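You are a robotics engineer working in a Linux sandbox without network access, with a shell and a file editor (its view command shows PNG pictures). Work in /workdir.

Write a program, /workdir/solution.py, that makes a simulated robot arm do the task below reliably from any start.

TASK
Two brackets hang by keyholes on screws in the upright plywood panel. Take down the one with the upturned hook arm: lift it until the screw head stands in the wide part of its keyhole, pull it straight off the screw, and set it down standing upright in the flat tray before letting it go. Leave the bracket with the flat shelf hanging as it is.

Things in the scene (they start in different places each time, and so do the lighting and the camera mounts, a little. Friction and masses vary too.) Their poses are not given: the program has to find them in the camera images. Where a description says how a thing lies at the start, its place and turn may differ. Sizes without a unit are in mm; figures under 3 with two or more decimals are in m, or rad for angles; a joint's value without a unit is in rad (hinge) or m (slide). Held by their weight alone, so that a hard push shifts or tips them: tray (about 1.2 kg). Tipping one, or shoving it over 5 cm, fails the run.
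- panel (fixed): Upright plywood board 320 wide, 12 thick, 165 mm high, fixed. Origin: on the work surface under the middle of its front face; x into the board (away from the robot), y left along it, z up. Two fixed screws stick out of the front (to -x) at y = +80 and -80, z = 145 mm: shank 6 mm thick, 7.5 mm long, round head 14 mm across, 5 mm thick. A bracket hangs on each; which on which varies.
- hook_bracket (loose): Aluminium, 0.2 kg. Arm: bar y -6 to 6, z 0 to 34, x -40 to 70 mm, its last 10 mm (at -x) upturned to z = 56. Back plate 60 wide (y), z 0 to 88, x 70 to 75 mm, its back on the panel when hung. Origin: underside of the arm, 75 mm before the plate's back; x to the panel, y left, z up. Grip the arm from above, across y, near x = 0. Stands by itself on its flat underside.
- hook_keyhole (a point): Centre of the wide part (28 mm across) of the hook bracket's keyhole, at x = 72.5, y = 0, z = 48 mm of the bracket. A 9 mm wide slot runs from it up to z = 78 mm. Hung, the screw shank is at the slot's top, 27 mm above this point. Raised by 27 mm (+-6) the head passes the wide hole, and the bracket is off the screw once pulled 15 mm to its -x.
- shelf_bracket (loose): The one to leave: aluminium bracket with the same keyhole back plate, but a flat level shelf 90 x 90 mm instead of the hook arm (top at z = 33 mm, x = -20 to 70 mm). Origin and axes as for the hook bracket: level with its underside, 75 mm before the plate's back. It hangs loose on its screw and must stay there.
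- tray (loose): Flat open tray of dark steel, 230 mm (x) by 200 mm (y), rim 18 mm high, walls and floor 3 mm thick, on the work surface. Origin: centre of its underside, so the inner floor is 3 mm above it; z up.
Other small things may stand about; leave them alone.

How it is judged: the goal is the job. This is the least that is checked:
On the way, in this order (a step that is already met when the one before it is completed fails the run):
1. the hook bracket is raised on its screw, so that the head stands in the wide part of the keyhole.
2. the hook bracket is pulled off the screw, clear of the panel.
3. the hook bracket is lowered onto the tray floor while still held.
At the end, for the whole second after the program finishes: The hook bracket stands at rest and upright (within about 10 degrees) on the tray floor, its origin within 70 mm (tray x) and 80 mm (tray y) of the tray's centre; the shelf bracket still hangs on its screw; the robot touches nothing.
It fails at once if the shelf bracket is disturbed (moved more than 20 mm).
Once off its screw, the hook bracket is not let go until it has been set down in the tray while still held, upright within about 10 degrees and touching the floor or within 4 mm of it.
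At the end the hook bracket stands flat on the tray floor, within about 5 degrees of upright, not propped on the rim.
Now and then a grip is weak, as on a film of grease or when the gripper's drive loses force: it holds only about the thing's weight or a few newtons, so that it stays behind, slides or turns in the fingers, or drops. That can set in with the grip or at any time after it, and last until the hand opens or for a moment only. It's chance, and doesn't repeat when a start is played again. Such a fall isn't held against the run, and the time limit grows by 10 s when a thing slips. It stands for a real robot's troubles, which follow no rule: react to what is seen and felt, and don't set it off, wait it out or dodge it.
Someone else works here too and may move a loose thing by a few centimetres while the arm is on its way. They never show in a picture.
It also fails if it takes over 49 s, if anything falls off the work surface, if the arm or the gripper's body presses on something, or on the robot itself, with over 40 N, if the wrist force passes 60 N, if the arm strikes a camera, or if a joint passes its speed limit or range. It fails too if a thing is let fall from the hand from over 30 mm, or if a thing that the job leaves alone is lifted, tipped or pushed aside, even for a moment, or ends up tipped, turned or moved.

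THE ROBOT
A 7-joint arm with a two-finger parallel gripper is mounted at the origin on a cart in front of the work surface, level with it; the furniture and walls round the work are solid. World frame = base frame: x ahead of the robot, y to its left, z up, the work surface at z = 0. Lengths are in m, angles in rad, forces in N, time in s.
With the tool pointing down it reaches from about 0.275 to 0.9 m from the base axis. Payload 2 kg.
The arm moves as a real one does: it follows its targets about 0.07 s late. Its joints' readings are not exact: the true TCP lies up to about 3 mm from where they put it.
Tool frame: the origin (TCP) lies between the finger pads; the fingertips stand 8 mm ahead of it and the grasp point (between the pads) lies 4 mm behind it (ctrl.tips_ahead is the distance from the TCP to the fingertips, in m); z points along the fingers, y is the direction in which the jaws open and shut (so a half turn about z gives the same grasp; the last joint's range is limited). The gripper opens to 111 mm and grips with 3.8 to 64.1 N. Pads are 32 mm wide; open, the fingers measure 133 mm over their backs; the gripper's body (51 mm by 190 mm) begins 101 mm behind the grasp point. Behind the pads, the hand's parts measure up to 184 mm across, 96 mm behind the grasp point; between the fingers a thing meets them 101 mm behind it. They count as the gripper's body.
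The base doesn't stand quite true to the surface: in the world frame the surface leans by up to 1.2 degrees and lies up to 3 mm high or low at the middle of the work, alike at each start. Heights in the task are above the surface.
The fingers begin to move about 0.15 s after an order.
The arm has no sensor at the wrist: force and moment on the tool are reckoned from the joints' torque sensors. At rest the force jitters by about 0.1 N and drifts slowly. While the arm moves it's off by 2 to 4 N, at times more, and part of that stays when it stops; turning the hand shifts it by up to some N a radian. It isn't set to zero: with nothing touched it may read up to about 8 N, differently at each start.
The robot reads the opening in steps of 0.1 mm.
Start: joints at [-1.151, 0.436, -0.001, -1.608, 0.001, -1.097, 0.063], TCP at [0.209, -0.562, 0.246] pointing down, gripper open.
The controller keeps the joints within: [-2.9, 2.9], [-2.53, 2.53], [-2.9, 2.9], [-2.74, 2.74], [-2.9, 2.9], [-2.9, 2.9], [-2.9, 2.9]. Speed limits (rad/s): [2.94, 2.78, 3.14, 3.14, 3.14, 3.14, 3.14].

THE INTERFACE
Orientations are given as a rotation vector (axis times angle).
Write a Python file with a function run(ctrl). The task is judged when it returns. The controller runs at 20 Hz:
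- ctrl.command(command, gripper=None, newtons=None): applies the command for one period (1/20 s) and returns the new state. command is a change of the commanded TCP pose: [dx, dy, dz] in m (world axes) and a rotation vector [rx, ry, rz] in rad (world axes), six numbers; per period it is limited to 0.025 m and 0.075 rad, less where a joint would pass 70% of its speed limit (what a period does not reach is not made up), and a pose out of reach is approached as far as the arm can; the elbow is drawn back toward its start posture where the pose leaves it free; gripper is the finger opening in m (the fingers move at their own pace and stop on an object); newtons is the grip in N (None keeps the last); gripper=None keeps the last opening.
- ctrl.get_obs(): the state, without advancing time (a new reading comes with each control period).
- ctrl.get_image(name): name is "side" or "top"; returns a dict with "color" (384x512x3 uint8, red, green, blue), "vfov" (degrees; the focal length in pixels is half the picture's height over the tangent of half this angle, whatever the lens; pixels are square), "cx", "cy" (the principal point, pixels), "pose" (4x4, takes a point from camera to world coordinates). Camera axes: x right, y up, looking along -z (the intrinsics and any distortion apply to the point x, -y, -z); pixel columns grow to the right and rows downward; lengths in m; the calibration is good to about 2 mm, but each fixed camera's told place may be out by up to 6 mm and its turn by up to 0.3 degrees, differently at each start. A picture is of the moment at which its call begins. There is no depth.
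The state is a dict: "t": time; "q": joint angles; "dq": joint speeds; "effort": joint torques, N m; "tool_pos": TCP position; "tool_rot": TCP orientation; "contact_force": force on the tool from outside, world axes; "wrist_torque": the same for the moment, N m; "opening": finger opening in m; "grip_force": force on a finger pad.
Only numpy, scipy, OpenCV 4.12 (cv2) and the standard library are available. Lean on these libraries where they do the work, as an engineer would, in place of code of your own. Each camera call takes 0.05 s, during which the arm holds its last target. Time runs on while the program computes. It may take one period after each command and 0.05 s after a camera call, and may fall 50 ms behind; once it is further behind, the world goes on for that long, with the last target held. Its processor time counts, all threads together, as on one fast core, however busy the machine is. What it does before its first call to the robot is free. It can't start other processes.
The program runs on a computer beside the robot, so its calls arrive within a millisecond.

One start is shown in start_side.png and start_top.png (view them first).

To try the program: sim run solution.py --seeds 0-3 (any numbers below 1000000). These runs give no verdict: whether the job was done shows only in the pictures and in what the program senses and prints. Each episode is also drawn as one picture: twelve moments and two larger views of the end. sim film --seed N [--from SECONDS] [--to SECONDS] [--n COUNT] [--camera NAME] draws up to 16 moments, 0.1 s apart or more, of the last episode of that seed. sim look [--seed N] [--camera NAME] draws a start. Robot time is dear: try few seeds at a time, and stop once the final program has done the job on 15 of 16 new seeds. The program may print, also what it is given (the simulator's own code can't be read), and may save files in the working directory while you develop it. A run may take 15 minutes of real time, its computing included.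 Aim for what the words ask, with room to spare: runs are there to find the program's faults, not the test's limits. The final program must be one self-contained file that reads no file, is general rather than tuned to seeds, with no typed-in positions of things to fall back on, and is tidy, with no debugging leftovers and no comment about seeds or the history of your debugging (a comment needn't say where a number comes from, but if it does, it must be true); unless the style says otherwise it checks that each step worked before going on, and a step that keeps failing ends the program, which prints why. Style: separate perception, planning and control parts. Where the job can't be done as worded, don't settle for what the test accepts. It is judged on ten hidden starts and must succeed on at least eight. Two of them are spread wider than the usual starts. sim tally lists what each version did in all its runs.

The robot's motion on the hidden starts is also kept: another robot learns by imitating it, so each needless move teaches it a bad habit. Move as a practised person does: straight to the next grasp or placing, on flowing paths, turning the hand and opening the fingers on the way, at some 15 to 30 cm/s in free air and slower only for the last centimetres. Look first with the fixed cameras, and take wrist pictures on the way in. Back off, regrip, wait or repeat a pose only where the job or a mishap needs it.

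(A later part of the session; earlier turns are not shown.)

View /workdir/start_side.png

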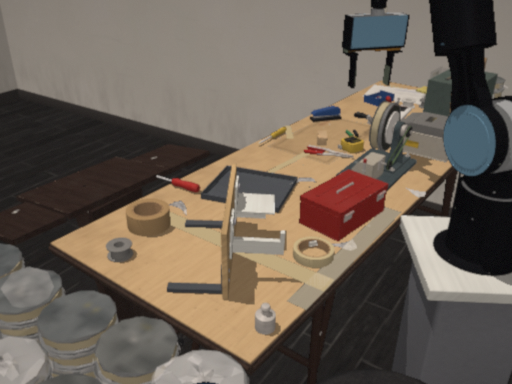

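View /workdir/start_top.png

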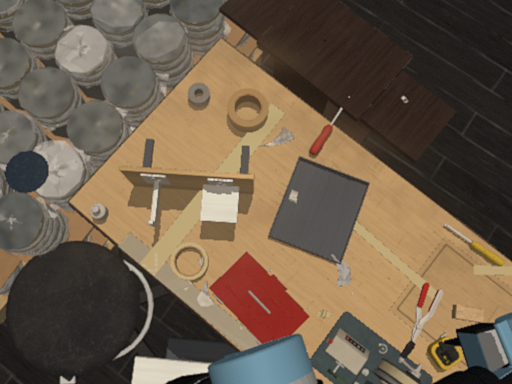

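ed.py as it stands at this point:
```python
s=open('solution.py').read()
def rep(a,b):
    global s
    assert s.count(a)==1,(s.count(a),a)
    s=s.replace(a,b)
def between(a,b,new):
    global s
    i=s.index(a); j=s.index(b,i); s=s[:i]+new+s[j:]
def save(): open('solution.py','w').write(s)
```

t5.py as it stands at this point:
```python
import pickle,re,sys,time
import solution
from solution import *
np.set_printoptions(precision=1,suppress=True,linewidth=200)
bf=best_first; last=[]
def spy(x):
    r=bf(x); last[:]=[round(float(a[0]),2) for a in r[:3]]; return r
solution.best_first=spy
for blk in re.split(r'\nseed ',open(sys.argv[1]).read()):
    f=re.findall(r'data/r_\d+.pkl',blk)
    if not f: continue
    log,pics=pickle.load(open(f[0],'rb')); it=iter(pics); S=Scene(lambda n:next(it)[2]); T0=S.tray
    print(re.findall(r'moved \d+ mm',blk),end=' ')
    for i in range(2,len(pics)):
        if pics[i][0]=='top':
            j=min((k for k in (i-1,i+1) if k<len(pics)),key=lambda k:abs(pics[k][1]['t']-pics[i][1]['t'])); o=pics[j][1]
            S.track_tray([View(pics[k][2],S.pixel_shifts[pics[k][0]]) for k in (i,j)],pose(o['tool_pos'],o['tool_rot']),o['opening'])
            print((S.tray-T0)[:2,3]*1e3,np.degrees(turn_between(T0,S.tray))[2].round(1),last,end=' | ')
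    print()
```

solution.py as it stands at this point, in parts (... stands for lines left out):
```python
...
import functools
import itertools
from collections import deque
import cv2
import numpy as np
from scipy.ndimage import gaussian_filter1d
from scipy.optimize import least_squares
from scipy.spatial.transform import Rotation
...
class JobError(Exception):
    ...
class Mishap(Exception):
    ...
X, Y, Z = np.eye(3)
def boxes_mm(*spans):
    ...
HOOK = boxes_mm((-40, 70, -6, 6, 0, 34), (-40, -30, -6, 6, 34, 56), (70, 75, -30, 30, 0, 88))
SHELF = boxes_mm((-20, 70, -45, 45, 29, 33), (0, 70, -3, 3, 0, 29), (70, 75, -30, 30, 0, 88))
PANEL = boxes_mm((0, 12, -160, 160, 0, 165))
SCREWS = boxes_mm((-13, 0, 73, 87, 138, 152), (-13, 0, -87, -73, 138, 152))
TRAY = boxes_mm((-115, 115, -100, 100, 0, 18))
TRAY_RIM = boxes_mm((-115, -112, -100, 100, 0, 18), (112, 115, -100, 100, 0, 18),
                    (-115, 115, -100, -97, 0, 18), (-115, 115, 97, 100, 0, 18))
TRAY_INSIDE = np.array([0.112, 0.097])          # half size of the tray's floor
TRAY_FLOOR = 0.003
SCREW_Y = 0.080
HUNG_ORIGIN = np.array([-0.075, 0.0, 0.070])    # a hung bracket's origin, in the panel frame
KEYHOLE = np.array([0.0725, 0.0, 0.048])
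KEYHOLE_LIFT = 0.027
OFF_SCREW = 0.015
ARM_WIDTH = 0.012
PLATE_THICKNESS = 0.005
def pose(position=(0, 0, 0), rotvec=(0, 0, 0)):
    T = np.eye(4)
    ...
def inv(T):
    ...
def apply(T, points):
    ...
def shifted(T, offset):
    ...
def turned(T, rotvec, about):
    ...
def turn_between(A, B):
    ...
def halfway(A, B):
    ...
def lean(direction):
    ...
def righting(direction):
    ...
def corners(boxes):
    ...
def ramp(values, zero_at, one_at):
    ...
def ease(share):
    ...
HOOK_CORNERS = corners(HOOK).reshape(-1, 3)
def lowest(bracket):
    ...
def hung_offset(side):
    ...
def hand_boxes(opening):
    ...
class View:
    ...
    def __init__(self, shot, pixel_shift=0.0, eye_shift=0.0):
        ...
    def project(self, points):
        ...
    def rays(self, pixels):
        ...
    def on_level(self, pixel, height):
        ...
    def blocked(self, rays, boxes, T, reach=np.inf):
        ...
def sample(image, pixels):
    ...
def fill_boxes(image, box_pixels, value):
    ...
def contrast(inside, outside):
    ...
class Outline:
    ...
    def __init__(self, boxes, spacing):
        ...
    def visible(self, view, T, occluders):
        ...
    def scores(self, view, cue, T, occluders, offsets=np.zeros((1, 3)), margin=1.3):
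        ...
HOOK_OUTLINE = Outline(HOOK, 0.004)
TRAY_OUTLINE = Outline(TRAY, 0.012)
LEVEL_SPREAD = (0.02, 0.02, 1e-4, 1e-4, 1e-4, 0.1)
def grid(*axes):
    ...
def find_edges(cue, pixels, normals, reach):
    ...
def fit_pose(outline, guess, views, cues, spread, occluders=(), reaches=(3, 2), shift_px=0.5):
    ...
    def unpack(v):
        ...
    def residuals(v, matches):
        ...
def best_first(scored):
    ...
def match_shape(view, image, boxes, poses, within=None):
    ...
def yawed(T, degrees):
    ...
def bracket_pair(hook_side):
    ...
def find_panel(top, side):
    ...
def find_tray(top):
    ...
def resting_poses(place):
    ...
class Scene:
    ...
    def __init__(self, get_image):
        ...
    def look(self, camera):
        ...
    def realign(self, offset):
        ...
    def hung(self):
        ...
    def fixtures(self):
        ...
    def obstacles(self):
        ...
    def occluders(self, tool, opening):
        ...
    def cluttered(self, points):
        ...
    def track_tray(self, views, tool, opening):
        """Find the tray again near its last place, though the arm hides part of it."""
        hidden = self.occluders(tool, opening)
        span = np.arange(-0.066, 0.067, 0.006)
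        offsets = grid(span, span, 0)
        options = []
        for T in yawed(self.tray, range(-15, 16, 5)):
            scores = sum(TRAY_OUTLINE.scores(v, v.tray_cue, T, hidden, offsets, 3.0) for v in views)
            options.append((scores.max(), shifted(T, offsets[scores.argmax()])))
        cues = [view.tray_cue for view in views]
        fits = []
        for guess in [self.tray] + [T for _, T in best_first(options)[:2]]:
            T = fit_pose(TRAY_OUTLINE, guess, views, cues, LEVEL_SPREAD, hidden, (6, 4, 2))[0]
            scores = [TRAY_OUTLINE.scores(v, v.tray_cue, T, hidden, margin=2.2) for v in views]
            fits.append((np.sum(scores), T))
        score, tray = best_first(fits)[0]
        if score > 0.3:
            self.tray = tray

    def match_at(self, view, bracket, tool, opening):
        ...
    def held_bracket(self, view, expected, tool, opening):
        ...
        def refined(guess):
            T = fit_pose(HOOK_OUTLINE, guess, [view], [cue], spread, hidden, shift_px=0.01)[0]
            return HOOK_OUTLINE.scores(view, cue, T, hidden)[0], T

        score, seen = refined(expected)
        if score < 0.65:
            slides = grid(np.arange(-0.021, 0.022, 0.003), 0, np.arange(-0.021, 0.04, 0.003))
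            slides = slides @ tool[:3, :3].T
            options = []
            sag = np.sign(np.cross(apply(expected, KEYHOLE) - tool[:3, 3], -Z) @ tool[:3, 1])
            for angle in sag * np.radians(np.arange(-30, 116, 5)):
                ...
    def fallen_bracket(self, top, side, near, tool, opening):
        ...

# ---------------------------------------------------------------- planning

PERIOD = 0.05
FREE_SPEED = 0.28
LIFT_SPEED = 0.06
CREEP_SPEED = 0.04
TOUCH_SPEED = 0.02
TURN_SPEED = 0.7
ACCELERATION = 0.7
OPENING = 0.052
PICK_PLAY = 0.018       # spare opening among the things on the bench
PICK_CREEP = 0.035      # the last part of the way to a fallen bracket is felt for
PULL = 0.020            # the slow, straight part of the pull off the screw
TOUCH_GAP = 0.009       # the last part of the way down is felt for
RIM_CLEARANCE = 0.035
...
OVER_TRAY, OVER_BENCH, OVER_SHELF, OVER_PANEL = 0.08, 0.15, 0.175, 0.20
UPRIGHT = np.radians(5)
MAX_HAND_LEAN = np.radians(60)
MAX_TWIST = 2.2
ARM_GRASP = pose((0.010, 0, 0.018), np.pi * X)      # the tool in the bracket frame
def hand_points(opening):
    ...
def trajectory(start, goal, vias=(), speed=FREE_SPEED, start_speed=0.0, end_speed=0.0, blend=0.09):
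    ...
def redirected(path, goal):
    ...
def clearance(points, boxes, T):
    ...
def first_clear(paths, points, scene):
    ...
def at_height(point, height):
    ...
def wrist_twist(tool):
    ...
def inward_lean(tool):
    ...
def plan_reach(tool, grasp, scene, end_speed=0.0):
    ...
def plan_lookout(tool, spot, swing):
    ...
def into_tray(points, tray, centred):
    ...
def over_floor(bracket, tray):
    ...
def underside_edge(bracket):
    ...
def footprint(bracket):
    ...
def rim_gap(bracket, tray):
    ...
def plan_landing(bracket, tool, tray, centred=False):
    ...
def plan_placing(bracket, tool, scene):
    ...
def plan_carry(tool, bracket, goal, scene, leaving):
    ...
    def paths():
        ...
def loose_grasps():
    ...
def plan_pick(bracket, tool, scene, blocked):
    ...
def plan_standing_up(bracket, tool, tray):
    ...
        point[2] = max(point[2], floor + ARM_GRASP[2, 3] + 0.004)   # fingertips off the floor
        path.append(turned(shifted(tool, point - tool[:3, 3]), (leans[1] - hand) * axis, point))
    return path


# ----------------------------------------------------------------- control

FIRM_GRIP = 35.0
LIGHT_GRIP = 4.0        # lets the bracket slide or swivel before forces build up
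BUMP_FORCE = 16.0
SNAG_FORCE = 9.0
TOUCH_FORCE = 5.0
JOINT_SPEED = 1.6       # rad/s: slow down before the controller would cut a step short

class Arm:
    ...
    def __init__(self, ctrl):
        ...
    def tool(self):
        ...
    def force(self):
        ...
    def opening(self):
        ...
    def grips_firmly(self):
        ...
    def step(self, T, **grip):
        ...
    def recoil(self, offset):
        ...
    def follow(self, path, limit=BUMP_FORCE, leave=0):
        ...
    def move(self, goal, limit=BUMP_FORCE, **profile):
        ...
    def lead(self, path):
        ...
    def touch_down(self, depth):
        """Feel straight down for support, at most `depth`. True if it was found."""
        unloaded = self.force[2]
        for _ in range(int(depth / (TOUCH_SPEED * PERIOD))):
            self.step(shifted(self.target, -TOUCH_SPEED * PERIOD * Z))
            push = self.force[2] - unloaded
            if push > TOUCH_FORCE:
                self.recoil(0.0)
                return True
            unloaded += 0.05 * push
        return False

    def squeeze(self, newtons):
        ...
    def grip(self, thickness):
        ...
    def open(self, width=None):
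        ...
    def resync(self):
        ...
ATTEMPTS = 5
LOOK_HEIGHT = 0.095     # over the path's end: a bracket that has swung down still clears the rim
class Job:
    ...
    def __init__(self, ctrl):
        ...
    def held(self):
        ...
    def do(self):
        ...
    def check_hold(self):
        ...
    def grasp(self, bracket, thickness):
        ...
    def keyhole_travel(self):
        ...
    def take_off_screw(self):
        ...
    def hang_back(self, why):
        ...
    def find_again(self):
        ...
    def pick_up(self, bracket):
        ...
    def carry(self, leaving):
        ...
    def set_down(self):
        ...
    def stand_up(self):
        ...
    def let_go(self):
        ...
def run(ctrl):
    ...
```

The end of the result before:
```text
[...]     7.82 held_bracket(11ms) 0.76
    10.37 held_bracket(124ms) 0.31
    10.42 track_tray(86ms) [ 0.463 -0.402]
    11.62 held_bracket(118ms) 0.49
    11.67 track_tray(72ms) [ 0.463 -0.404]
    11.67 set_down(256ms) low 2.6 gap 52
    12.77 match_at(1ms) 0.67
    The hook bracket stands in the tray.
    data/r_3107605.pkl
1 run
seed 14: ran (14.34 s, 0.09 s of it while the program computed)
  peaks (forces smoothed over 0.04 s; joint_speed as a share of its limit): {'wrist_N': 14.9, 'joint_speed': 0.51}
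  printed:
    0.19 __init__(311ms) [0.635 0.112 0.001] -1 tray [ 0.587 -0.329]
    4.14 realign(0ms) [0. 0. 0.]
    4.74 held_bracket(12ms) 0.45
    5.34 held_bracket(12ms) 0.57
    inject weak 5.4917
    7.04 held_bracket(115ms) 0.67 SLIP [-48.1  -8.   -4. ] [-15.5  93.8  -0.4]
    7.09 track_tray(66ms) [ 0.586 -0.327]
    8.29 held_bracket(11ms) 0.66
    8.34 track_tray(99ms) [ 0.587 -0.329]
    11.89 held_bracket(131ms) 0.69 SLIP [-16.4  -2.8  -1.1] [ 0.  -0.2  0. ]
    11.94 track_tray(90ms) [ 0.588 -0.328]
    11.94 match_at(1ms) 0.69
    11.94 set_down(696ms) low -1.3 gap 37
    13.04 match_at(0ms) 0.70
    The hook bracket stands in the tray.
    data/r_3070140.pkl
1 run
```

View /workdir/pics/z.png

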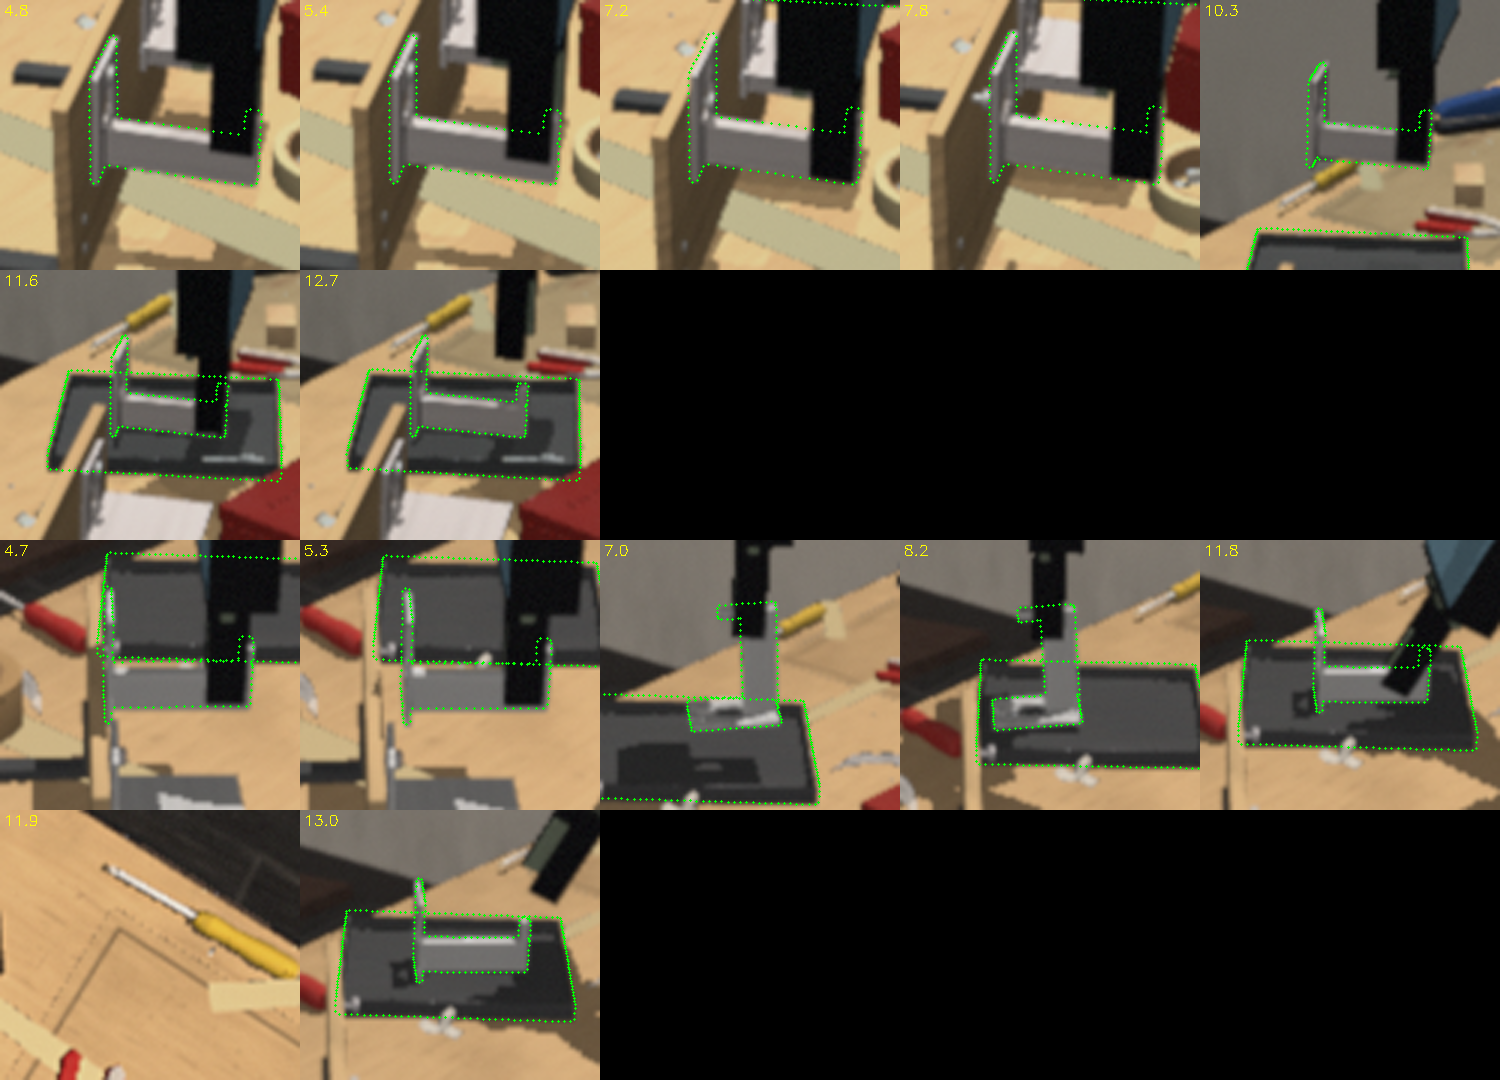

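```bash
cd /workdir; python3 - <<'E'
from ed import *
rep("FIRM_GRIP = 35.0","FIRM_GRIP = 25.0")
rep("TOUCH_SPEED = 0.02","TOUCH_SPEED = 0.014")
rep("self.recoil(0.0)","self.recoil(0.0001 * Z)")
rep("[self.tray] + [T for _, T in best_first(options)[:2]]","(self.tray, best_first(options)[0][1])")
rep("            for angle in sag * np.radians(np.arange(-30, 116, 5)):","            for angle in sag * (np.radians(np.arange(-18, 121, 6)) - lean(expected[:3, 2])):")
save()
E
sed -i 's/^log,pics=pickle.load(open(.data\/side12/&/' t6.py; python3 t5.py old.log; sed -n '/^class Scene/,$p' solution.py; awk 'length>100' solution.py; wc -l solution.py
```

```text
[] [-13.4  22. ] 0.4 [1.18, 1.17] | [-13.6  23.1] 0.3 [1.42, 1.42] | 
[] [0.4 1.1] 0.4 [1.13, 1.13] | [2.1 1.4] 0.5 [1.15, 1.15] | 
[] [1.  0.3] 0.5 [1.26, 1.26] | [1.6 0.7] 0.4 [1.13, 1.13] | 
[] [-2.2 -0.4] -0.4 [1.21, 1.21] | [-2.   2.6] 0.4 [0.97, 0.97] | 
[] [0.6 6.3] 0.8 [0.99, 0.96] | [2.1 3.3] 0.7 [0.96, 0.96] | 
[] [ 9.7 12.5] 0.6 [0.87, 0.87] | [10.5 13.2] 0.6 [1.0, 1.0] | 
[] [-16.1  -1.1] 0.7 [0.94, 0.93] | [-16.4  -8.9] 0.3 [0.96, 0.95] | 
[] [0.1 1. ] 0.4 [1.24, 1.24] | [0.6 0.9] 0.4 [1.1, 1.1] | 
class Scene:
    """What the two fixed cameras tell about the panel, the tray and the hook bracket."""

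    def __init__(self, get_image):
        self.get_image = get_image
        top, side = map(View, [get_image("top"), get_image("side")])
        self.panel, self.hook_side, shifts = find_panel(top, side)
        self.pixel_shifts = dict(zip(("top", "side"), shifts))
        self.eye_shift = np.zeros(3)
        top.centre += shifts[0]
        side.centre += shifts[1]
        self.tray = find_tray(top)
        self.first_top, self.first_side = top, side
        known = np.zeros_like(top.wood)
        for boxes, T in ((TRAY, self.tray), (bracket_pair(self.hook_side), self.panel)):
            fill_boxes(known, top.project(apply(T, corners(boxes))), 1)
        other = 1 - cv2.dilate(known, None, iterations=2)
        self.bulky = cv2.morphologyEx(other * (1 - top.wood), cv2.MORPH_OPEN, None, iterations=4)
        self.marked = cv2.dilate(other * (cv2.Canny(top.color, 60, 120) > 0), None, iterations=2)

    def look(self, camera):
        return View(self.get_image(camera), self.pixel_shifts[camera], self.eye_shift)

    def realign(self, offset):
        """Move the cameras, and all that they have seen, by an error found by touch."""
        self.eye_shift = self.eye_shift + offset
        self.panel, self.tray = shifted(self.panel, offset), shifted(self.tray, offset)

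    @property
    def hung(self):
        """Pose of the hook bracket on its screw."""
        return self.panel @ pose(hung_offset(self.hook_side))

    @property
    def fixtures(self):
        """The panel and the shelf bracket, as (boxes, pose)."""
        return np.concatenate([PANEL, SHELF + hung_offset(-self.hook_side)]), self.panel

    @property
    def obstacles(self):
        """The fixtures together with the screws."""
        return np.concatenate([self.fixtures[0], SCREWS]), self.panel

    def occluders(self, tool, opening):
        return [self.fixtures, (hand_boxes(opening) + np.outer([-0.004, 0.004], X + Z), tool)]

    def cluttered(self, points):
        """How likely, by the first pictures, the points are to meet some other thing (0..1).

        Bulky things show in both pictures; low ones only as marks on the bench seen from above.
        """
        above, aside = (view.project(points)[None] for view in (self.first_top, self.first_side))
        bulky = sample(self.bulky, above) * (1 - sample(self.first_side.wood, aside))
        low = points[:, 2] < 0.04
        return bulky.mean() + 0.2 * (sample(self.marked, above) * low).sum() / max(low.sum(), 1)

    def track_tray(self, views, tool, opening):
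        """Find the tray again near its last place, though the arm hides part of it."""
        hidden = self.occluders(tool, opening)
        span = np.arange(-0.066, 0.067, 0.006)
        offsets = grid(span, span, 0)
        options = []
        for T in yawed(self.tray, range(-15, 16, 5)):
            scores = sum(TRAY_OUTLINE.scores(v, v.tray_cue, T, hidden, offsets, 3.0) for v in views)
            options.append((scores.max(), shifted(T, offsets[scores.argmax()])))
        cues = [view.tray_cue for view in views]
        fits = []
        for guess in (self.tray, best_first(options)[0][1]):
            T = fit_pose(TRAY_OUTLINE, guess, views, cues, LEVEL_SPREAD, hidden, (6, 4, 2))[0]
            scores = [TRAY_OUTLINE.scores(v, v.tray_cue, T, hidden, margin=2.2) for v in views]
            fits.append((np.sum(scores), T))
        score, tray = best_first(fits)[0]
        if score > 0.3:
            self.tray = tray

    def match_at(self, view, bracket, tool, opening):
        """How well the picture shows the hook bracket within a few mm of a pose (-0.5..1)."""
        span = np.linspace(-0.004, 0.004, 5)
        return HOOK_OUTLINE.scores(view, view.bracket_cue, bracket, self.occluders(tool, opening),
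                                   grid(span, 0, span)).max()

    def held_bracket(self, view, expected, tool, opening):
        """Pose of the held bracket: `expected`, unless it has plainly slid or turned."""
        sight = view.eye - tool[:3, 3]
        if abs(sight @ tool[:3, 1]) < 0.5 * np.linalg.norm(sight):
            return expected     # the pads are seen edge-on, so a slip between them would not show
        hidden = self.occluders(tool, opening)
        cue = view.bracket_cue
        jaw = np.abs(tool[:3, 1] @ expected[:3, :3])
        spread = np.concatenate([0.005 * (1 - jaw), 0.08 * jaw]) + 1e-4

        def refined(guess):
            T = fit_pose(HOOK_OUTLINE, guess, [view], [cue], spread, hidden, shift_px=0.01)[0]
            return HOOK_OUTLINE.scores(view, cue, T, hidden)[0], T

        score, seen = refined(expected)
        if score < 0.65:
            slides = grid(np.arange(-0.021, 0.022, 0.003), 0, np.arange(-0.021, 0.04, 0.003))
            slides = slides @ tool[:3, :3].T
            options = []
            sag = np.sign(np.cross(apply(expected, KEYHOLE) - tool[:3, 3], -Z) @ tool[:3, 1])
            for angle in sag * (np.radians(np.arange(-18, 121, 6)) - lean(expected[:3, 2])):
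                T = turned(expected, angle * tool[:3, 1], tool[:3, 3])
                scores = HOOK_OUTLINE.scores(view, cue, T, hidden, slides)
                options.append((scores.max(), shifted(T, slides[scores.argmax()])))
            other_score, other = best_first(refined(T) for _, T in best_first(options)[:2])[0]
            if other_score > max(score + 0.08, 0.4):
                score, seen = other_score, other
        slid = np.linalg.norm(apply(seen @ inv(expected), tool[:3, 3]) - tool[:3, 3])
        swung = np.linalg.norm(turn_between(expected, seen))
        return seen if score > 0.3 and (slid > 0.0045 or swung > np.radians(4)) else expected

    def fallen_bracket(self, top, side, near, tool, opening):
        """Pose of the hook bracket lying loose somewhere around `near`, or None."""
        hidden = self.occluders(tool, opening)
        views, cues = (top, side), (top.bracket_cue, side.bracket_cue)
        changed = np.abs(top.color.astype(np.float32) - self.first_top.color).max(2)
        fresh = (top.bracket_cue[..., 0] + 2 * top.bright_metal) / 3 * ramp(changed, 10, 25)
        heights = np.arange(0, 0.11, 0.003)
        options = []
        for rest in resting_poses(near):
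            for _, T in match_shape(top, fresh, HOOK, yawed(rest, range(0, 360, 10)), 90)[:4]:
                to_eye = top.eye - T[:3, 3]
                rises = np.outer(heights, to_eye / to_eye[2])
                scores = HOOK_OUTLINE.scores(side, cues[1], T, hidden, rises) - 3 * heights
                T = shifted(T, rises[scores.argmax()])
                for tilt in (0.03, 0.25):
                    fitted = fit_pose(HOOK_OUTLINE, T, views, cues, [0.008] * 3 + [tilt] * 3,
                                      hidden, (5, 3, 2), shift_px=0.2)[0]
                    score = sum(HOOK_OUTLINE.scores(view, cue, fitted, hidden)[0]
                                for view, cue in zip(views, cues))
                    score += match_shape(top, fresh, HOOK, [fitted], 1)[0][0]
                    options.append((score - 0.1 * tilt, fitted))
        score, bracket = best_first(options)[0]
        return bracket if score > 1.2 else None


# ---------------------------------------------------------------- planning

PERIOD = 0.05
FREE_SPEED = 0.28
LIFT_SPEED = 0.06
CREEP_SPEED = 0.04
TOUCH_SPEED = 0.014
TURN_SPEED = 0.7
ACCELERATION = 0.7
OPENING = 0.052
PICK_PLAY = 0.018       # spare opening among the things on the bench
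PICK_CREEP = 0.035      # the last part of the way to a fallen bracket is felt for
PULL = 0.020            # the slow, straight part of the pull off the screw
TOUCH_GAP = 0.009       # the last part of the way down is felt for
RIM_CLEARANCE = 0.035
# Heights of the carried bracket's underside, with room for it to swing down in a weak grip.
OVER_TRAY, OVER_BENCH, OVER_SHELF, OVER_PANEL = 0.08, 0.15, 0.175, 0.20
UPRIGHT = np.radians(5)
MAX_HAND_LEAN = np.radians(60)
MAX_TWIST = 2.2
ARM_GRASP = pose((0.010, 0, 0.018), np.pi * X)      # the tool in the bracket frame


@functools.cache
def hand_points(opening):
    return Outline(hand_boxes(opening), 0.008).points


def trajectory(start, goal, vias=(), speed=FREE_SPEED, start_speed=0.0, end_speed=0.0, blend=0.09):
    """Tool poses, one for each period, from start to goal with the corners at the vias rounded.

    The hand turns on the way and has finished turning at the last via.
    """
    knots = [start[:3, 3], *vias, goal[:3, 3]]
    line = [knots[:1]]
    s = np.linspace(0, 1, 41)[:, None]
    for index in range(1, len(knots) - 1):
        ends = []
        for other in (index - 1, index + 1):
            leg = knots[other] - knots[index]
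            room = 0.7 if other in (0, len(knots) - 1) else 0.5
            ends.append(leg * min(room, blend / (np.linalg.norm(leg) + 1e-9)))
        line.append(knots[index] + (1 - s) ** 2 * ends[0] + s ** 2 * ends[1])
    line = np.concatenate(line + [knots[-1:]])
    lengths = np.concatenate([[0], np.cumsum(np.linalg.norm(np.diff(line, axis=0), axis=1) + 1e-7)])
    along, step = np.linspace(0, lengths[-1], 300, retstep=True)
    points = np.column_stack([np.interp(along, lengths, column) for column in line.T])

    turn = turn_between(start, goal)
    share = ease(ramp(along, 0, lengths[-2 - len(s) // 2] if len(vias) else lengths[-1]))
    bend = np.linalg.norm(np.gradient(np.gradient(points, step, axis=0), step, axis=0), axis=1)
    limit = np.minimum(speed, np.sqrt(ACCELERATION / (gaussian_filter1d(bend, 2) + 1e-9)))
    limit = np.minimum(limit, TURN_SPEED / (np.linalg.norm(turn) * np.gradient(share, step) + 1e-9))
    limit[0], limit[-1] = start_speed, end_speed
    speeds = np.sqrt(np.min(limit ** 2 + 2 * ACCELERATION * np.abs(along[:, None] - along), axis=1))
    times = np.concatenate([[0], np.cumsum(2 * step / (speeds[1:] + speeds[:-1]))])
    ticks = np.linspace(0, times[-1], int(times[-1] / PERIOD) + 2)[1:]
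    rows = np.column_stack([np.interp(ticks, times, column) for column in (*points.T, share)])
    return deque(pose(row[:3], row[3] * turn) @ shifted(start, -start[:3, 3]) for row in rows)


def redirected(path, goal):
    """The rest of a path, bent smoothly so that it ends at a new goal."""
    offset, turn = goal[:3, 3] - path[-1][:3, 3], turn_between(path[-1], goal)
    shares = ease(ramp(np.arange(1, len(path) + 1), 0, 0.85 * len(path)))
    return deque(shifted(turned(T, share * turn, T[:3, 3]), share * offset)
                 for T, share in zip(path, shares))


def clearance(points, boxes, T):
    """Least distance from the world points to the boxes at pose T."""
    local = apply(inv(T), points)[:, None]
    gaps = np.maximum(0, np.maximum(boxes[:, 0] - local, local - boxes[:, 1]))
    return np.sqrt((gaps ** 2).sum(2).min())


def first_clear(paths, points, scene):
    """The first path on which the tool's points keep off the obstacles, or else the clearest.

    The room asked for tapers off toward the path's ends, which may be close to an obstacle.
    """
    options = []
    for path in paths:
        gaps = [clearance(apply(T, points[::3]), *scene.obstacles) for T in path]
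        places = np.array(path)[:, :3, 3]
        from_ends = np.linalg.norm(places[:, None] - places[[0, -1]], axis=2).min(1)
        spare = np.min(gaps - np.minimum(0.02, 0.3 * from_ends))
        if spare > -0.001:
            return path
        options.append((spare, path))
    spare, path = best_first(options)[0]
    if spare < -0.015:
        raise JobError("there is no clear way past the panel and the shelf bracket")
    return path


def at_height(point, height):
    return np.array([point[0], point[1], height])


def wrist_twist(tool):
    """About how far the last joint is from the middle of its range."""
    level = turned(tool, righting(-tool[:3, 2]), tool[:3, 3])
    return np.angle(complex(*level[:2, 0]) / complex(*tool[:2, 3]))


def inward_lean(tool):
    """How far the hand leans back toward the base (0..1), which cramps the wrist."""
    return max(0.0, tool[:2, 2] @ tool[:2, 3] / np.linalg.norm(tool[:2, 3]))


def plan_reach(tool, grasp, scene, end_speed=0.0):
    """Path that comes in to the grasp along the fingers."""
    if np.linalg.norm(apply(inv(grasp), tool[:3, 3])[:2]) < 0.012:
        return trajectory(tool, grasp, end_speed=end_speed)
    entry = apply(grasp, -0.14 * Z)
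    above = at_height(entry, OVER_PANEL + 0.04)
    routes = ([entry], [above, entry], [at_height(tool[:3, 3], above[2]), above, entry])
    paths = (trajectory(tool, grasp, vias, end_speed=end_speed) for vias in routes)
    return first_clear(paths, hand_points(OPENING), scene)


def plan_lookout(tool, spot, swing):
    """Path that swings the arm about its base, out of the top camera's view of `spot`."""
    bearing = np.arctan2(spot[1], spot[0]) + swing
    goal = pose(rotvec=bearing * Z) @ pose((0.48, 0, OVER_PANEL + 0.06), np.pi * X)
    return trajectory(tool, goal, [at_height(tool[:3, 3], goal[2, 3])], blend=0.05)


def into_tray(points, tray, centred):
    """Level shift that centres the points in the tray, or else just clears them of its rim."""
    spots = apply(inv(tray), points)[:, :2]
    middle, half = (spots.max(0) + spots.min(0)) / 2, np.ptp(spots, axis=0) / 2
    play = 0.0 if centred else np.maximum(TRAY_INSIDE - RIM_CLEARANCE - half, 0)
    return tray[:3, :2] @ (np.clip(middle, -play, play) - middle)


def over_floor(bracket, tray):
    """Height of the bracket's lowest point above the tray floor."""
    return lowest(inv(tray) @ bracket) - TRAY_FLOOR


def underside_edge(bracket):
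    underside = apply(bracket, HOOK_CORNERS[HOOK_CORNERS[:, 2] == 0])
    return underside[underside[:, 2].argmin()]


def footprint(bracket):
    """Corners that need room in the tray: the low ones, and all of them once it is stood up."""
    now = apply(bracket, HOOK_CORNERS)
    stood = turned(bracket, righting(bracket[:3, 2]), underside_edge(bracket))
    return np.concatenate([now[now[:, 2] < lowest(bracket) + 0.025], apply(stood, HOOK_CORNERS)])


def rim_gap(bracket, tray):
    """Level distance from the bracket to the tray's rim; negative unless it is wholly inside."""
    return (TRAY_INSIDE - np.abs(apply(inv(tray), footprint(bracket))[:, :2])).min()


def plan_landing(bracket, tool, tray, centred=False):
    """Tool pose, not turned, that holds the bracket just over the tray floor."""
    centred = centred or lean(bracket[:3, 2]) > UPRIGHT
< truncated lines 308-407 >
...ppend(np.array([on_back, hand_limit]))
    together = min(stages[-1][0] - easy, stages[-1][1] + hand_limit)
    stages.append(stages[-1] - max(together, 0))
    stages.append(stages[-1] * [0, 1])
    marks = np.concatenate([[0], np.cumsum(np.abs(np.diff(stages, axis=0)).max(1) + 1e-6)])

    edge, floor = underside_edge(bracket), lowest(bracket)
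    pads = apply(inv(bracket), tool[:3, 3])
    slide = into_tray(apply(turned(bracket, -angle * axis, edge), HOOK_CORNERS), tray, True)
    path = deque()
    for share in ease(np.linspace(0, 1, int((0.4 + marks[-1] / TURN_SPEED) / PERIOD))[1:]):
        leans = [np.interp(share * marks[-1], marks, column) for column in np.transpose(stages)]
        T = turned(bracket, (leans[0] - angle) * axis, edge)
        point = apply(T, pads) + (floor - lowest(T)) * Z
        point += slide * ease(ramp(leans[0] / min(angle, 1.3 * easy), 1.0, 0.1))
        point[2] = max(point[2], floor + ARM_GRASP[2, 3] + 0.004)   # fingertips off the floor
        path.append(turned(shifted(tool, point - tool[:3, 3]), (leans[1] - hand) * axis, point))
    return path


# ----------------------------------------------------------------- control

FIRM_GRIP = 25.0
LIGHT_GRIP = 4.0        # lets the bracket slide or swivel before forces build up
BUMP_FORCE = 16.0
SNAG_FORCE = 9.0
TOUCH_FORCE = 5.0
JOINT_SPEED = 1.6       # rad/s: slow down before the controller would cut a step short


class Arm:
    """Follows paths, works the gripper, and watches force and grip meanwhile."""

    def __init__(self, ctrl):
        self.ctrl = ctrl
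        self.target = self.tool
        self.held_width = None
        self.open_width = OPENING

    @property
    def tool(self):
        state = self.ctrl.get_obs()
        return pose(state["tool_pos"], state["tool_rot"])

    @property
    def force(self):
        return self.ctrl.get_obs()["contact_force"]

    @property
    def opening(self):
        return self.ctrl.get_obs()["opening"]

    @property
    def grips_firmly(self):
        return self.ctrl.get_obs()["grip_force"] > FIRM_GRIP / 2

    def step(self, T, **grip):
        change = np.concatenate([T[:3, 3] - self.target[:3, 3], turn_between(self.target, T)])
        self.ctrl.command(change, **grip)
        self.target = T
        if self.held_width and self.opening < self.held_width - 0.002:
            self.held_width = None
            self.recoil(-0.005 * T[:3, 2])
            raise Mishap("the bracket slipped out of the fingers")

    def recoil(self, offset):
        """Stop, at `offset` from where the hand is now."""
        self.step(shifted(self.target, (self.tool - self.target)[:3, 3] + offset))

    def follow(self, path, limit=BUMP_FORCE, leave=0):
        """Run through the path but for its last `leave` poses. False if contact stopped it."""
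        unloaded = self.force
        while len(path) > leave:
            racing = np.abs(self.ctrl.get_obs()["dq"]).max() > JOINT_SPEED
            T = halfway(self.target, path[0]) if racing else path.popleft()
            ahead = (T - self.target)[:3, 3]
            ahead /= np.linalg.norm(ahead) + 1e-9
            self.step(T)
            push = self.force - unloaded
            if push @ ahead > 0.3 * np.linalg.norm(push) > 1.0:
                unloaded = self.force       # an earlier contact is being relieved
            elif np.linalg.norm(push) > limit:
                self.recoil(-0.0015 * ahead)
                return False
            else:
                unloaded = unloaded + 0.04 * push
        return True

    def move(self, goal, limit=BUMP_FORCE, **profile):
        return self.follow(trajectory(self.target, goal, **profile), limit)

    def lead(self, path):
        """Run ahead on the path, so that the arm keeps moving while a picture is taken."""
        self.step(halfway(path.popleft(), path.popleft()))

    def touch_down(self, depth):
        """Feel straight down for support, at most `depth`. True if it was found."""
        unloaded = self.force[2]
        for _ in range(int(depth / (TOUCH_SPEED * PERIOD))):
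            self.step(shifted(self.target, -TOUCH_SPEED * PERIOD * Z))
            push = self.force[2] - unloaded
            if push > TOUCH_FORCE:
                self.recoil(0.0001 * Z)
                return True
            unloaded += 0.05 * push
        return False

    def squeeze(self, newtons):
        self.step(self.target, gripper=0.0, newtons=newtons)

    def grip(self, thickness):
        """Close on a part, giving way along the jaws until it is centred. True if it holds."""
        self.squeeze(FIRM_GRIP)
        readings = []
        for _ in range(3):
            self.step(self.target)
            readings.append(self.force)
        unloaded, jaw = np.mean(readings, axis=0), self.target[:3, 1]
        closed = 0
        for _ in range(30):
            before = self.opening
            push = (self.force - unloaded) @ jaw
            give = np.clip(2e-4 * push, -0.0012, 0.0012) if abs(push) > 1.0 else 0.0
            self.step(shifted(self.target, give * jaw))
            closed += abs(self.opening - before) < 0.0005 and self.opening < self.open_width - 0.005
            if closed >= 2 and abs((self.force - unloaded) @ jaw) < 1.5:
                break
        holds = abs(self.opening - thickness) < 0.002 and self.grips_firmly
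        self.held_width = thickness if holds else None
        return holds

    def open(self, width=None):
        """Open to `width`, or as wide as the last time; returns once the fingers are clear."""
        self.held_width = None
        self.open_width = width or self.open_width
        self.step(self.target, gripper=self.open_width, newtons=FIRM_GRIP)
        for _ in range(40):
            if self.opening > 0.7 * self.open_width:
                return
            self.step(self.target)
        raise JobError("the gripper does not open")

    def resync(self):
        """At rest: forget any motion that was ordered but not carried out."""
        self.target = self.tool


# --------------------------------------------------------------------- job

ATTEMPTS = 5
LOOK_HEIGHT = 0.095     # over the path's end: a bracket that has swung down still clears the rim


class Job:
    """The steps of the task, each checked before the next begins."""

    def __init__(self, ctrl):
        self.scene = Scene(ctrl.get_image)
        self.arm = Arm(ctrl)
        self.in_hand = inv(ARM_GRASP)       # the bracket in the tool frame
        self.blocked_grasps = []

    @property
    def held(self):
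        """Where the bracket is once the hand has reached its target."""
        return self.arm.target @ self.in_hand

    def do(self):
        for attempt in range(ATTEMPTS):
            try:
                fallen = self.find_again() if attempt else None
                leaving = self.take_off_screw() if fallen is None else self.pick_up(fallen)
                self.carry(leaving)
                self.set_down()
                self.let_go()
                return
            except Mishap as mishap:
                print(f"Trying again: {mishap}.")
        raise JobError(f"no success in {ATTEMPTS} attempts")

    def check_hold(self):
        """See from the side how the bracket sits in the fingers. Returns the picture."""
        tool, opening = self.arm.tool, self.arm.opening
        side = self.scene.look("side")
        self.in_hand = inv(tool) @ self.scene.held_bracket(side, tool @ self.in_hand, tool, opening)
        return side

    def grasp(self, bracket, thickness):
        self.in_hand = inv(self.arm.target) @ bracket
        if not self.arm.grip(thickness):
            print("Gripping again: the fingers did not get a firm grip.")
            self.arm.open()
            if not self.arm.grip(thickness):
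                raise Mishap("the fingers did not get a firm grip")

    def keyhole_travel(self):
        """How far the keyhole is from where it hung, in the panel's axes."""
        return apply(inv(self.scene.hung) @ self.held, KEYHOLE) - KEYHOLE

    def take_off_screw(self):
        """Grip, raise and pull. Returns the direction in which the hand is moving."""
        arm, scene = self.arm, self.scene
        grasp = scene.hung @ ARM_GRASP
        arm.open(OPENING)
        if not arm.follow(plan_reach(arm.target, grasp, scene)):
            raise JobError("the hand met something on its way to the bracket")
        self.grasp(scene.hung, ARM_WIDTH)
        scene.realign(arm.target[:3, 3] - grasp[:3, 3])
        outward = -scene.panel[:3, 0]

        free = arm.move(shifted(arm.target, KEYHOLE_LIFT * Z), speed=LIFT_SPEED)
        self.check_hold()
        if not free or abs(self.keyhole_travel()[2] - KEYHOLE_LIFT) > 0.005:
            self.hang_back("the bracket did not rise with the hand")
        if not arm.grips_firmly:
            self.hang_back("the grip is too weak to take the bracket off")

        for _ in range(2):
            arm.move(shifted(arm.target, PULL * outward), SNAG_FORCE,
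                     speed=CREEP_SPEED, end_speed=CREEP_SPEED)
            self.check_hold()
            pulled = -self.keyhole_travel()[0]
            if pulled > OFF_SCREW:
                return outward
            if pulled < OFF_SCREW / 2:
                break
        self.hang_back("the bracket did not come off the screw")

    def hang_back(self, why):
        """Let the bracket down on its screw again, so that it can be gripped anew."""
        arm, hung = self.arm, self.scene.hung @ inv(self.in_hand)
        arm.squeeze(LIGHT_GRIP)
        for height in (max(self.keyhole_travel()[2], 0.002), 0.002):
            arm.move(shifted(hung, height * Z), SNAG_FORCE, speed=CREEP_SPEED)
        raise Mishap(why)

    def find_again(self):
        """Open the hand and look: None if the bracket hangs on its screw, else where it lies."""
        arm, scene = self.arm, self.scene
        spot = apply(self.held, KEYHOLE / 2)
        arm.open()
        if scene.match_at(scene.look("side"), scene.hung, arm.tool, arm.opening) > 0.45:
            return None
        if arm.target[2, 3] < OVER_PANEL / 2:
            arm.move(arm.target @ pose(-0.05 * Z))
        for swing in (0.6, -0.6):
            if not arm.follow(plan_lookout(arm.target, spot, swing)):
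                raise JobError("the hand met something while clearing the view")
            top, side = scene.look("top"), scene.look("side")
            if scene.match_at(side, scene.hung, arm.tool, arm.opening) > 0.45:
                return None
            scene.track_tray((top, side), arm.tool, arm.opening)
            bracket = scene.fallen_bracket(top, side, spot, arm.tool, arm.opening)
            if bracket is not None:
                arm.resync()
                return bracket
        raise JobError("the bracket is nowhere to be seen")

    def pick_up(self, bracket):
        """Grip and raise a fallen bracket. Returns the direction in which the hand is moving."""
        arm = self.arm
        grasp, thickness = plan_pick(bracket, arm.target, self.scene, self.blocked_grasps)
        arm.open(thickness + PICK_PLAY)
        path = plan_reach(arm.target, grasp @ pose(-PICK_CREEP * Z), self.scene, CREEP_SPEED)
        if not (arm.follow(path) and arm.move(grasp, TOUCH_FORCE, speed=CREEP_SPEED,
                                              start_speed=CREEP_SPEED)):
            if np.linalg.norm((arm.target - grasp)[:3, 3]) > 0.012:
                self.blocked_grasps.append(grasp)
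                raise Mishap("the fingers met something beside the bracket")
        self.grasp(bracket, thickness)
        arm.move(shifted(arm.target, 0.01 * Z), limit=2 * BUMP_FORCE, end_speed=CREEP_SPEED)
        return Z

    def carry(self, leaving):
        """Bring the bracket to just over the tray floor, looking at both on the way in."""
        arm, scene = self.arm, self.scene
        goal = plan_placing(self.held, arm.target, scene)
        path = plan_carry(arm.target, self.held, goal, scene, leaving)
        heights = np.array([T[2, 3] - goal[2, 3] for T in path])
        descent = np.argmax(heights[::-1] >= min(LOOK_HEIGHT, heights.max()))
        if not arm.follow(path, leave=descent + 5):
            raise JobError("the bracket met something on its way to the tray")
        arm.lead(path)
        top = scene.look("top")
        arm.lead(path)
        side = self.check_hold()
        arm.step(path.popleft())
        scene.track_tray((top, side), arm.tool, arm.opening)
        goal = plan_landing(goal @ self.in_hand, goal, scene.tray)
        arm.follow(redirected(path, goal), SNAG_FORCE)

    def set_down(self):
        """Lower the bracket until it stands upright on the tray floor, still held."""
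        arm, scene = self.arm, self.scene
        in_doubt = False
        for _ in range(ATTEMPTS):
            swung = lean(self.held[:3, 2]) > UPRIGHT
            depth = over_floor(self.held, scene.tray) + 0.004 if swung else 0.035
            supported = arm.touch_down(depth)
            arm.resync()
            side = self.check_hold()
            scene.track_tray((scene.look("top"), side), arm.tool, arm.opening)
            goal = plan_landing(self.held, arm.target, scene.tray)
            astray = np.linalg.norm((goal - arm.target)[:2, 3]) > 0.015
            if astray and rim_gap(self.held, scene.tray) < 0.004:
                vias = [T[:3, 3] + 0.04 * Z for T in (arm.target, goal)]
                arm.move(goal, SNAG_FORCE, vias=vias, end_speed=TOUCH_SPEED)
            elif lean(self.held[:3, 2]) > UPRIGHT:
                self.stand_up()
                in_doubt = True
            elif supported and over_floor(self.held, scene.tray) < 0.011:
                if in_doubt and scene.match_at(side, self.held, arm.tool, arm.opening) < 0.15:
                    break
                return
        raise JobError("the bracket does not come to stand on the tray floor")

    def stand_up(self):
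        """Right a bracket that has swung in the fingers, without letting go of it."""
        arm = self.arm
        arm.squeeze(LIGHT_GRIP)
        arm.follow(plan_standing_up(self.held, arm.target, self.scene.tray))
        upright = turned(self.held, righting(self.held[:3, 2]), arm.target[:3, 3])
        self.in_hand = inv(arm.target) @ upright
        arm.squeeze(2 * LIGHT_GRIP)

    def let_go(self):
        arm, scene = self.arm, self.scene
        bracket = self.held
        arm.open()
        if not (arm.move(arm.target @ pose(-0.09 * Z)) or arm.move(shifted(arm.target, 0.09 * Z))):
            raise JobError("the hand cannot get clear of the tray")
        if scene.match_at(scene.look("side"), bracket, arm.tool, arm.opening) > 0.2:
            print("The hook bracket stands in the tray.")
        else:
            print("The hook bracket was set down in the tray, but the picture does not confirm it.")


def run(ctrl):
    try:
        Job(ctrl).do()
    except JobError as error:
        print(f"Stopped: {error}.")
1108 solution.py
```

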